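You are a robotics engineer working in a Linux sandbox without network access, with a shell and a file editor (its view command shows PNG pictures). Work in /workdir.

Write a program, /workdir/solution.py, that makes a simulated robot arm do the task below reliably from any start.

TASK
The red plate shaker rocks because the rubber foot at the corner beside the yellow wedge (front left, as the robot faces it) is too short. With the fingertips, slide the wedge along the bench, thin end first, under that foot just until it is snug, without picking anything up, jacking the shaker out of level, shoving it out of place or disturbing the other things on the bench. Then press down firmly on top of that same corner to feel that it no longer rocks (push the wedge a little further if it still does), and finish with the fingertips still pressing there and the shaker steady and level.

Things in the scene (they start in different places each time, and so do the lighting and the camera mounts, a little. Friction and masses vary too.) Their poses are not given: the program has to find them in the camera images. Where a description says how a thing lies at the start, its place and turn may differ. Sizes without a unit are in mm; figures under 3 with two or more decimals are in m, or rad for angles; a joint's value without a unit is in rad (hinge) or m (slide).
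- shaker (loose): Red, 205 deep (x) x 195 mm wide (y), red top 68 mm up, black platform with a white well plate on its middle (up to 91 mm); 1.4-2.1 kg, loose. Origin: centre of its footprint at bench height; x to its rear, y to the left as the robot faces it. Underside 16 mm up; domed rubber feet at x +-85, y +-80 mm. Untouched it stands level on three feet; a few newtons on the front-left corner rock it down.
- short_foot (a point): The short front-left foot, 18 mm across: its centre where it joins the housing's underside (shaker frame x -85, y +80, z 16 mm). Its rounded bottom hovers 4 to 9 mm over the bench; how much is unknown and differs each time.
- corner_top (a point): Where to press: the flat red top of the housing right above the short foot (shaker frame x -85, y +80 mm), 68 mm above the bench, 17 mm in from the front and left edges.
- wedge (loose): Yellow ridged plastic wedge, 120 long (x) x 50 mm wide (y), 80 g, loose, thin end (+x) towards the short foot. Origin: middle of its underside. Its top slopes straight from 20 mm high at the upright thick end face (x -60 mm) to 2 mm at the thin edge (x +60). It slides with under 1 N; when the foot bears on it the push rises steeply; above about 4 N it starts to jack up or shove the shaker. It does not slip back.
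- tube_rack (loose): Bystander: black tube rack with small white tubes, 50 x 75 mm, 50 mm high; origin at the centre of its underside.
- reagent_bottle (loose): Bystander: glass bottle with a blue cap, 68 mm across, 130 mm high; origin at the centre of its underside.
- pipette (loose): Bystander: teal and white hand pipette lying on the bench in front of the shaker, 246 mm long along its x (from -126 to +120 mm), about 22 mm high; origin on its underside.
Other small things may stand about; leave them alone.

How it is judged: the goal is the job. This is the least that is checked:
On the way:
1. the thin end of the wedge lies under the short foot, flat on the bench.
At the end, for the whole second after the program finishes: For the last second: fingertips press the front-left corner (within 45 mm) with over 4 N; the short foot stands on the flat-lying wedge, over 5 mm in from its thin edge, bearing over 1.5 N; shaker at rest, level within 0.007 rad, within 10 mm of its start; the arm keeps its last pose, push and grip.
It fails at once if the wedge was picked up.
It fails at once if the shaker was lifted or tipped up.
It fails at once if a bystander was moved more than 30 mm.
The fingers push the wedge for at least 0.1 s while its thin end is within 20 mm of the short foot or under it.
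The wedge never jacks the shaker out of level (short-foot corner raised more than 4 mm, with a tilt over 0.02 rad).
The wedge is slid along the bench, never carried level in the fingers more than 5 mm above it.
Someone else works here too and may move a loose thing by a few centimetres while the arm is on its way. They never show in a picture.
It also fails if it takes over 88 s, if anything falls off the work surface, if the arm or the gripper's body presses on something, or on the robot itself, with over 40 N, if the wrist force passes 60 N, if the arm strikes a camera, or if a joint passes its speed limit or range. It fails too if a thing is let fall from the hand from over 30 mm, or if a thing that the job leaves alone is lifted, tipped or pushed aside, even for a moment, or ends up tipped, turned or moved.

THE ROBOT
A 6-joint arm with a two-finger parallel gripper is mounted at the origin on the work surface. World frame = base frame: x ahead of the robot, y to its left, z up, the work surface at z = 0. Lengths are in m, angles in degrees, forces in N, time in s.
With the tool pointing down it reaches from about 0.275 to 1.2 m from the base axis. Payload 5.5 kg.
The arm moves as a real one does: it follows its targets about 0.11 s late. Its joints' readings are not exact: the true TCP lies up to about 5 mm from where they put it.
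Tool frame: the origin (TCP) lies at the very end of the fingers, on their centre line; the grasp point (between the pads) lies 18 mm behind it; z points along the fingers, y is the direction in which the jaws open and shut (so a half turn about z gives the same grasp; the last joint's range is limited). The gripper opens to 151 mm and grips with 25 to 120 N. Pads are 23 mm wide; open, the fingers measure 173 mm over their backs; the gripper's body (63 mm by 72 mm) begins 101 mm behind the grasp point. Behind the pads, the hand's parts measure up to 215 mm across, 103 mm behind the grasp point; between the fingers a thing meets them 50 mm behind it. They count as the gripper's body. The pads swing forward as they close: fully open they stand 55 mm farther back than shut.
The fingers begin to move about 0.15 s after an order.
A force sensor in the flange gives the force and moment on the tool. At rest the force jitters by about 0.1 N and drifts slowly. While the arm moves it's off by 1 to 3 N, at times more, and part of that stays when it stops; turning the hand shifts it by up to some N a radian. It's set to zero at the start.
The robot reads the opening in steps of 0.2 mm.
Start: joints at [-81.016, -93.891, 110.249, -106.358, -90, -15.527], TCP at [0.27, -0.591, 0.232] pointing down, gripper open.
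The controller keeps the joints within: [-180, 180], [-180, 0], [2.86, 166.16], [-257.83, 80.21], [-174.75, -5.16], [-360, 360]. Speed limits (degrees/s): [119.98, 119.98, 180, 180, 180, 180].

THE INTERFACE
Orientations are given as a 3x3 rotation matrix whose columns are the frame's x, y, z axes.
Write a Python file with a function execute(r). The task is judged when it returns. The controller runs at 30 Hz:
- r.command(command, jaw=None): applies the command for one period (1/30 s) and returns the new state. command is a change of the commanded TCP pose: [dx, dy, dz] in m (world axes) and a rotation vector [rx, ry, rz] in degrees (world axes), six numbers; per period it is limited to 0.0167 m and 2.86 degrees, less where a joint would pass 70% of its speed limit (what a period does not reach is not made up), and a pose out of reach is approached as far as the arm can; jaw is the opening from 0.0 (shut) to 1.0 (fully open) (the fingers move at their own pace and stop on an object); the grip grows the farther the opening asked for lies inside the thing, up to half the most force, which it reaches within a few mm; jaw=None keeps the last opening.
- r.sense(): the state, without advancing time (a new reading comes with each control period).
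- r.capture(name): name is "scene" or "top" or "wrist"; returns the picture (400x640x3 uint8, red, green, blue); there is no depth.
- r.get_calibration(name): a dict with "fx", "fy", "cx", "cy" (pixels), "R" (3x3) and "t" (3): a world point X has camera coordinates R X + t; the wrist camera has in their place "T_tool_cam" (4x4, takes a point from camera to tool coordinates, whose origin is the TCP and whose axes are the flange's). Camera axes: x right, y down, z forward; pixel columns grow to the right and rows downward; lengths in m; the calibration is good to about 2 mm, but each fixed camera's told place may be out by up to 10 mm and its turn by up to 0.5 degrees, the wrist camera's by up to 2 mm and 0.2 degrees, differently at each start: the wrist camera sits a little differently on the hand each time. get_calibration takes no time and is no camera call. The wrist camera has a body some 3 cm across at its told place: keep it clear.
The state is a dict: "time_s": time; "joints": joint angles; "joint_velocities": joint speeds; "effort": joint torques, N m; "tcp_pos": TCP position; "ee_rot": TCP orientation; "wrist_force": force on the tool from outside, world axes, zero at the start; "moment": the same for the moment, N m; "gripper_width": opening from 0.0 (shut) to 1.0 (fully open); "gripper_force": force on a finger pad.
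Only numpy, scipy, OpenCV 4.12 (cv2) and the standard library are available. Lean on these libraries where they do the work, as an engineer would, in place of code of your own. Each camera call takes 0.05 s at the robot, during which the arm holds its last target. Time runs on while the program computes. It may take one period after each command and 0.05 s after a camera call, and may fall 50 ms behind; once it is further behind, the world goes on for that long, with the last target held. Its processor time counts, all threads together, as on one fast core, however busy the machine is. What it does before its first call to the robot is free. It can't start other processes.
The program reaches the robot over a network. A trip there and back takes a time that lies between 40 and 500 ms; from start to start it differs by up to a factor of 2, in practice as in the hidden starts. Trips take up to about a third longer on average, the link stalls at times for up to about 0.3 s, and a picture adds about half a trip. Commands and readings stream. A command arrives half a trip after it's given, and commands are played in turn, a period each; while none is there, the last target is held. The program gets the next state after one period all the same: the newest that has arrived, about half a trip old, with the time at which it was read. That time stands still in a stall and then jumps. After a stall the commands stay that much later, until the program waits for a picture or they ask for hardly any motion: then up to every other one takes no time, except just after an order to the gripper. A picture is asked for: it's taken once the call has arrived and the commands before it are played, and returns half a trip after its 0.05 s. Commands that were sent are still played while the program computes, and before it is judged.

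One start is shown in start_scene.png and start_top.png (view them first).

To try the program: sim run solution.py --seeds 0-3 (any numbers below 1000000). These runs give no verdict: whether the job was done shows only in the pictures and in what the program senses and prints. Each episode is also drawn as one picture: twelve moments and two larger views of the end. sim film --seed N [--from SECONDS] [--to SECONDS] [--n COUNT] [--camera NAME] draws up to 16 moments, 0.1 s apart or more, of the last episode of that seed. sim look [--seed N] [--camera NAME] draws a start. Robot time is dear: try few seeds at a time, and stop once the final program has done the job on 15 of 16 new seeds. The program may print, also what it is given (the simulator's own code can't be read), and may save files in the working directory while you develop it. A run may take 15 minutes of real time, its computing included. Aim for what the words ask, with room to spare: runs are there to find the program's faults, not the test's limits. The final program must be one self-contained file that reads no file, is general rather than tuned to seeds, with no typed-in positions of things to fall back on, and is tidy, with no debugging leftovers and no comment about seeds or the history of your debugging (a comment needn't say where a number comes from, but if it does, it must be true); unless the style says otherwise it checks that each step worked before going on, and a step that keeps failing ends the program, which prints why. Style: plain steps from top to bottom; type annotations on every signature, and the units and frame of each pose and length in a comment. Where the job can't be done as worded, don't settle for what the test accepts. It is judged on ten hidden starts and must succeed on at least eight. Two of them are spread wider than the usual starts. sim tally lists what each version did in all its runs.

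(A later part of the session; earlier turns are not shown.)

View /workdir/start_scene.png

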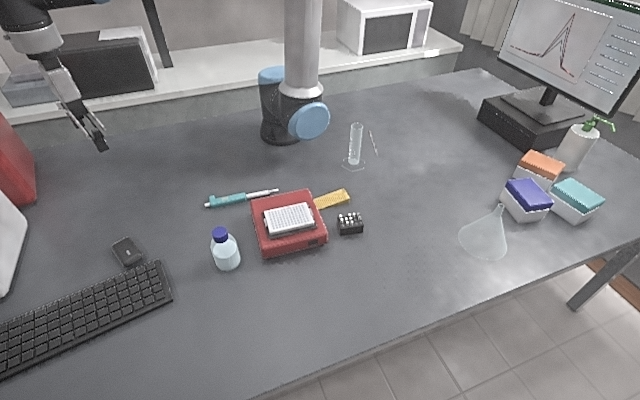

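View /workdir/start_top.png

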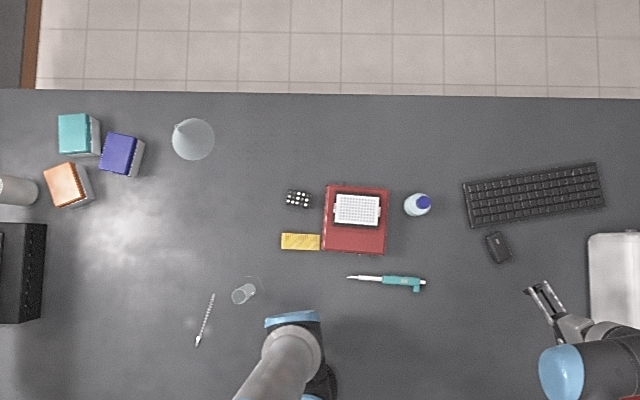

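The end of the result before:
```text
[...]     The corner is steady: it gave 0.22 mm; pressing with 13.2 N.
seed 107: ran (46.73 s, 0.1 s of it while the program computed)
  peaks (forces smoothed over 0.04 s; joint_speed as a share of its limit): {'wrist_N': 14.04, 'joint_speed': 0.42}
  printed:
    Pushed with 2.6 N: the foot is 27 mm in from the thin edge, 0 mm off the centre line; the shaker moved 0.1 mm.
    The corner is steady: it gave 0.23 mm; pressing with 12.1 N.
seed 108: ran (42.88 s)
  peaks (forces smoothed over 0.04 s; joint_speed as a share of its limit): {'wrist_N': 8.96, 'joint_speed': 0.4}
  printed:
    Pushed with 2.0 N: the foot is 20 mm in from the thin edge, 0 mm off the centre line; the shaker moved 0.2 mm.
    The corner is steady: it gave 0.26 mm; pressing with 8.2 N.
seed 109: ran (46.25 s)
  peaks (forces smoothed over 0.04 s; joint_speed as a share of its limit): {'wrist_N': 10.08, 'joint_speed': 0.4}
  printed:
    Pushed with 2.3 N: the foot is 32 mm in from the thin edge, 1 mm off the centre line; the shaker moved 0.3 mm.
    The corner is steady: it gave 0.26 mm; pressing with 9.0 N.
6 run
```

```bash
cd /workdir; ls pics | grep -q '_115.png' || sim run solution.py --seeds 110-115 | grep -v drawn; sim tally; python3 - <<'E'
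import cv2,glob,numpy as np
T=[]
for s in range(100,116):
    im=cv2.imread(glob.glob(f'pics/film_*_{s}.png')[0]);a=im[45:175,80:260];b=im[495:625,980:1160]
    t=np.hstack([cv2.resize(x,(340,245),interpolation=cv2.INTER_CUBIC) for x in(a,b)]+[cv2.resize(im[675:,:600],(320,245))]);cv2.putText(t,str(s),(4,20),0,.7,(0,255,255),2);T.append(t)
for n,k in(('m.png',0),('m2.png',8)):cv2.imwrite(n,np.vstack([np.hstack(T[k+i:k+i+2]) for i in range(0,8,2)]))
E
```

View /workdir/m.png

View /workdir/m2.png

```text
seed 110: ran (40.36 s)
  peaks (forces smoothed over 0.04 s; joint_speed as a share of its limit): {'wrist_N': 9.65, 'joint_speed': 0.4}
  printed:
    Pushed with 2.0 N: the foot is 19 mm in from the thin edge, 0 mm off the centre line; the shaker moved 0.2 mm.
    The corner is steady: it gave 0.24 mm; pressing with 8.4 N.
seed 111: ran (50.96 s)
  peaks (forces smoothed over 0.04 s; joint_speed as a share of its limit): {'wrist_N': 12.14, 'joint_speed': 0.42}
  printed:
    Pushed with 2.5 N: the foot is 36 mm in from the thin edge, 0 mm off the centre line; the shaker moved 0.3 mm.
    The corner is steady: it gave 0.25 mm; pressing with 10.7 N.
seed 112: ran (41.38 s)
  peaks (forces smoothed over 0.04 s; joint_speed as a share of its limit): {'wrist_N': 8.93, 'joint_speed': 0.37}
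  printed:
    Pushed with 2.6 N: the foot is 13 mm in from the thin edge, 0 mm off the centre line; the shaker moved 0.2 mm.
    The corner is steady: it gave 0.25 mm; pressing with 7.9 N.
seed 113: ran (43.65 s)
  peaks (forces smoothed over 0.04 s; joint_speed as a share of its limit): {'wrist_N': 11.93, 'joint_speed': 0.35}
  printed:
    Pushed with 2.3 N: the foot is 26 mm in from the thin edge, 0 mm off the centre line; the shaker moved 0.1 mm.
    The corner is steady: it gave 0.26 mm; pressing with 10.5 N.
seed 114: ran (45.55 s)
  peaks (forces smoothed over 0.04 s; joint_speed as a share of its limit): {'wrist_N': 12.1, 'joint_speed': 0.35}
  printed:
    Pushed with 2.7 N: the foot is 31 mm in from the thin edge, 1 mm off the centre line; the shaker moved 0.1 mm.
    The corner is steady: it gave 0.22 mm; pressing with 10.4 N.
seed 115: ran (40.02 s)
  peaks (forces smoothed over 0.04 s; joint_speed as a share of its limit): {'wrist_N': 11.0, 'joint_speed': 0.45}
  printed:
    Pushed with 2.6 N: the foot is 11 mm in from the thin edge, 0 mm off the centre line; the shaker moved 0.1 mm.
    The corner is steady: it gave 0.25 mm; pressing with 9.5 N.
6 run
version 1, p0.py: 1 runs, on seeds 0; peak wrist force 0 N, highest fall 0 mm, largest shift of a thing to be left alone 0 mm
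version 2, p1.py: 3 runs, on seeds 0-2; peak wrist force 3 N, highest fall 0 mm, largest shift of a thing to be left alone 0 mm
version 3, t.py: 3 runs, on seeds 0-2; peak wrist force 9 N, highest fall 0 mm, largest shift of a thing to be left alone 0 mm
version 4, t.py: 2 runs, on seeds 1-2; peak wrist force 40 N, highest fall 0 mm, largest shift of a thing to be left alone 0 mm
version 5, t.py: 4 runs, on seeds 3-6; peak wrist force 13 N, highest fall 0 mm, largest shift of a thing to be left alone 0 mm
version 6, ta.py: 1 runs, on seeds 4; peak wrist force 13 N, highest fall 0 mm, largest shift of a thing to be left alone 0 mm
version 7, tb.py: 1 runs, on seeds 2; peak wrist force 14 N, highest fall 0 mm, largest shift of a thing to be left alone 0 mm
version 8, solution.py as it stands: 16 runs, on seeds 100-115; peak wrist force 15 N, highest fall 0 mm, largest shift of a thing to be left alone 0 mm
```

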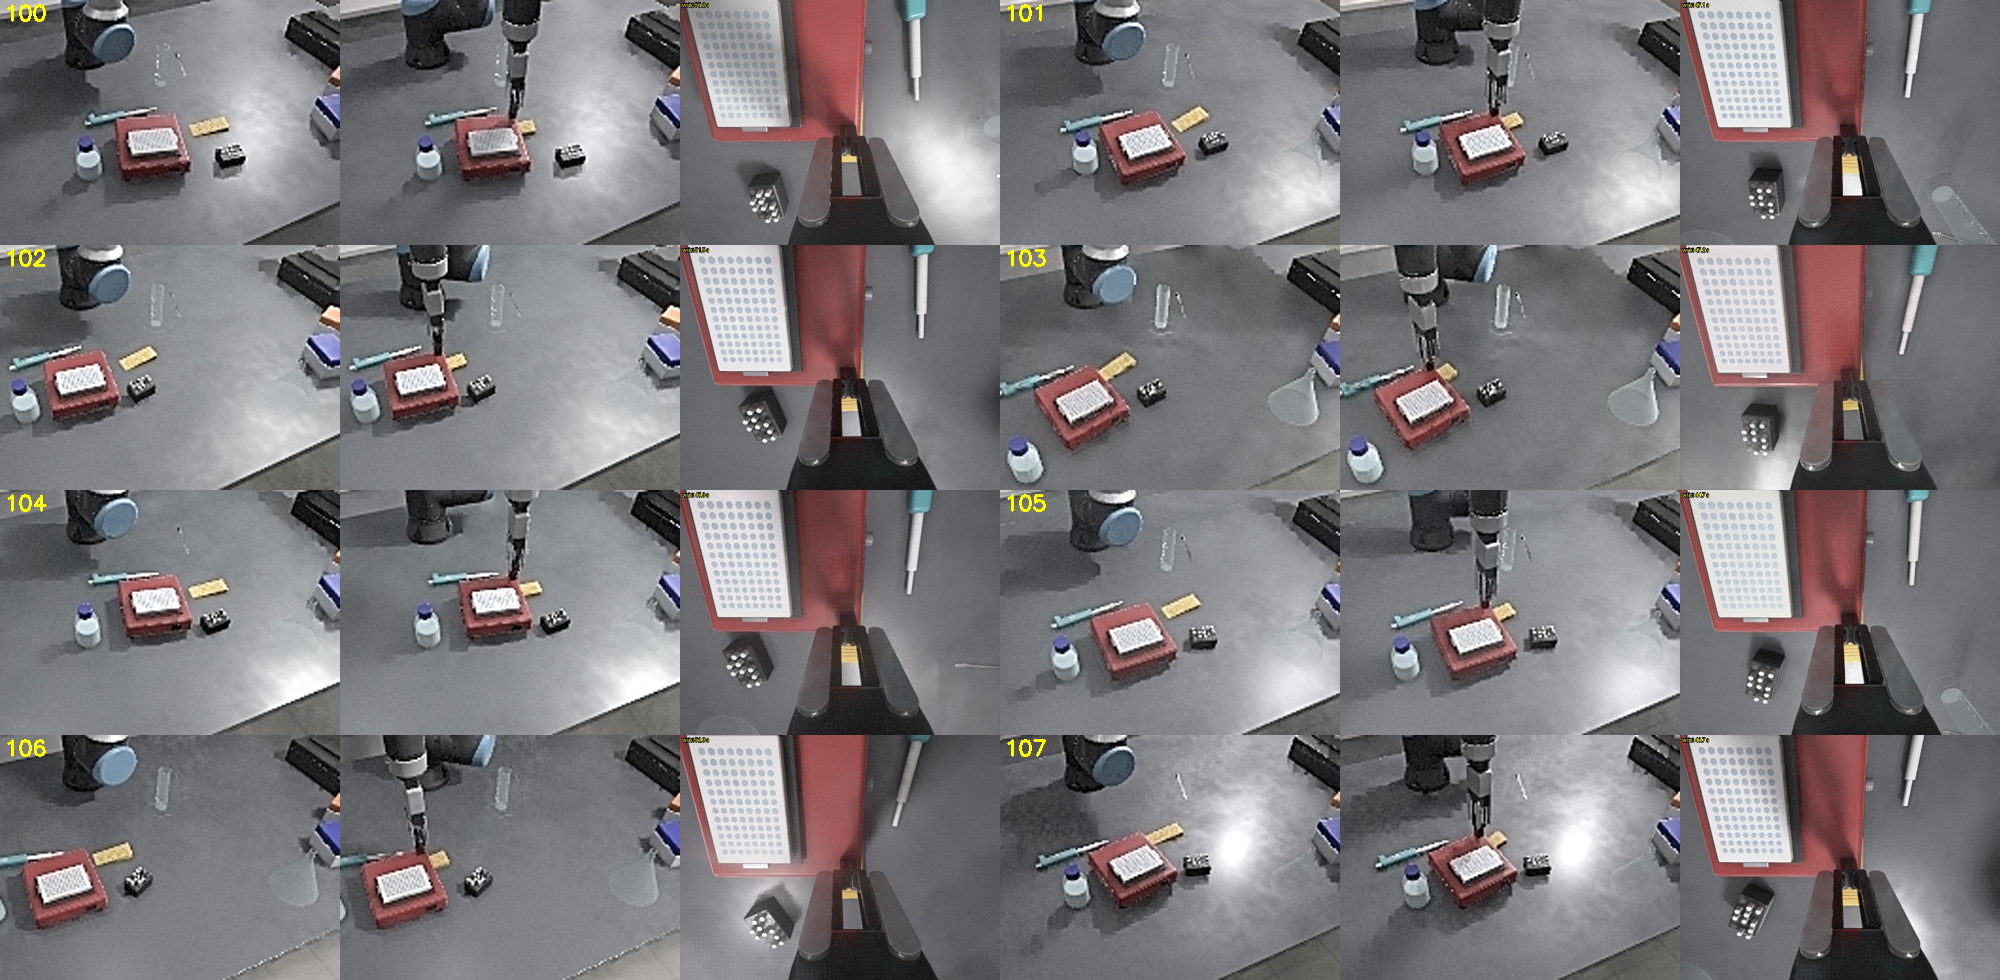

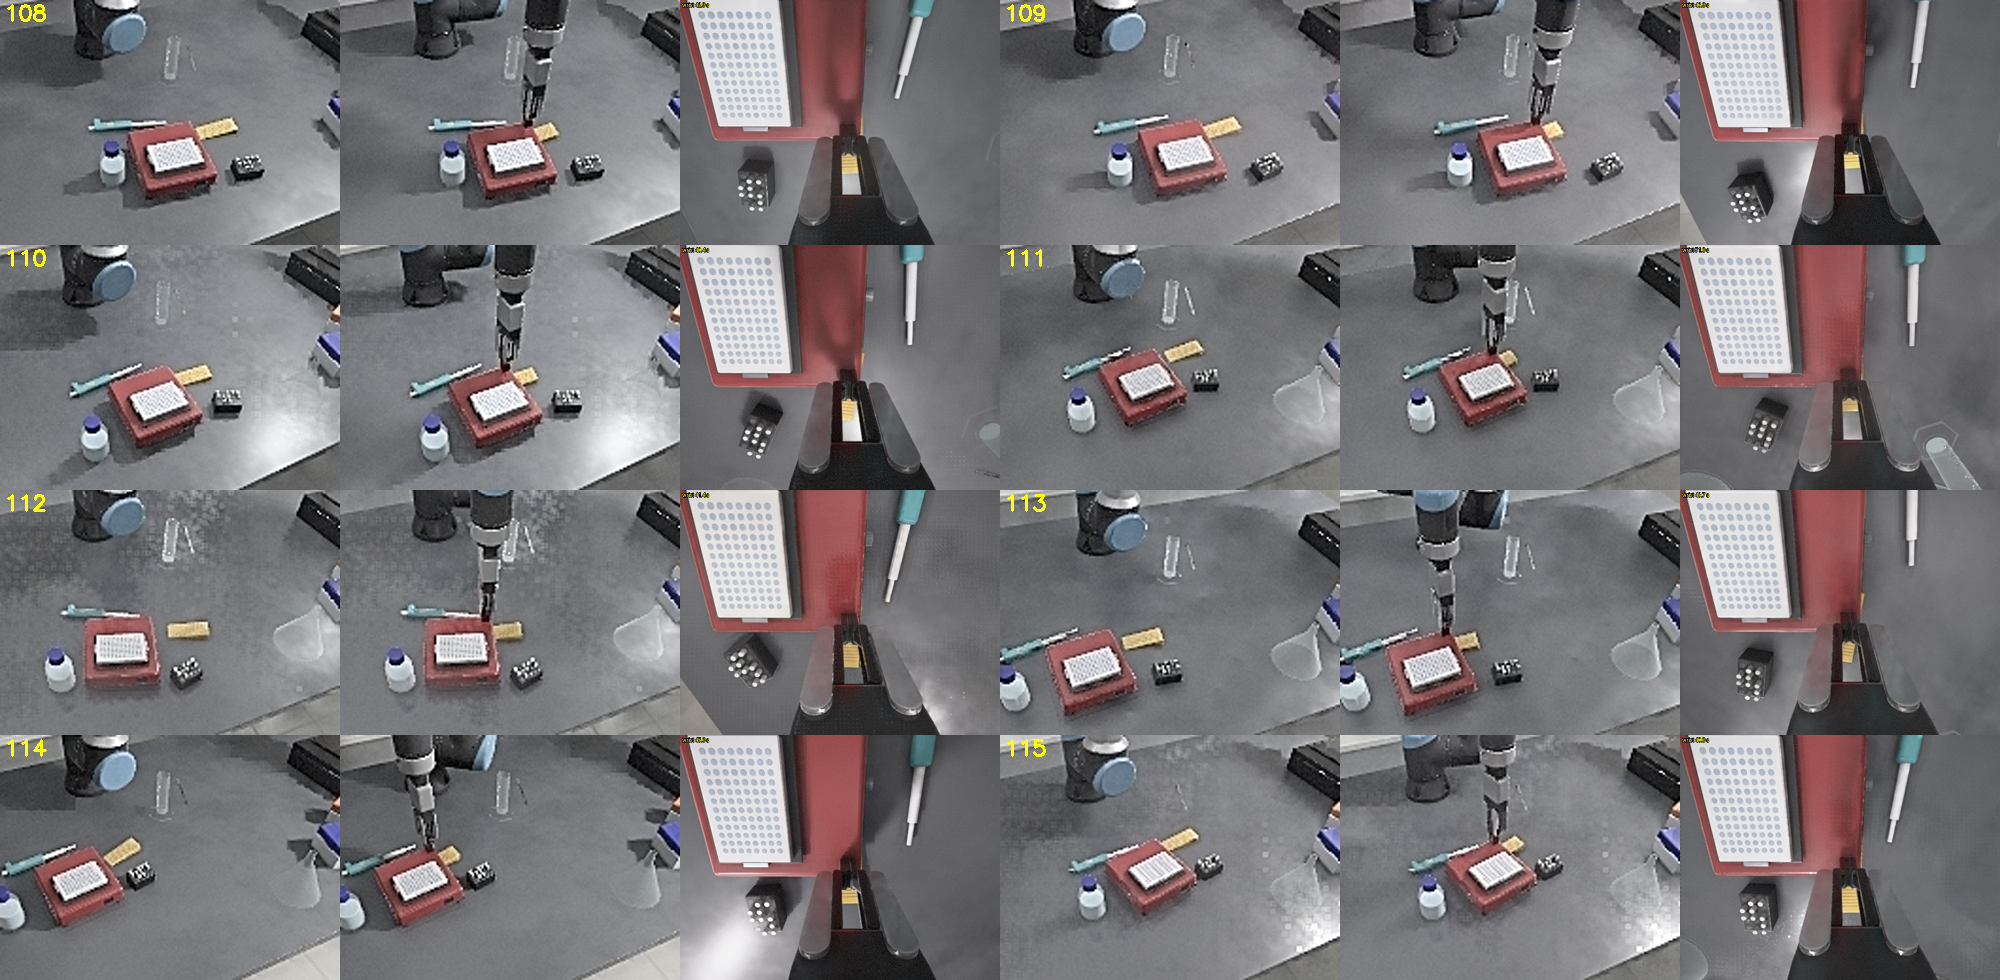

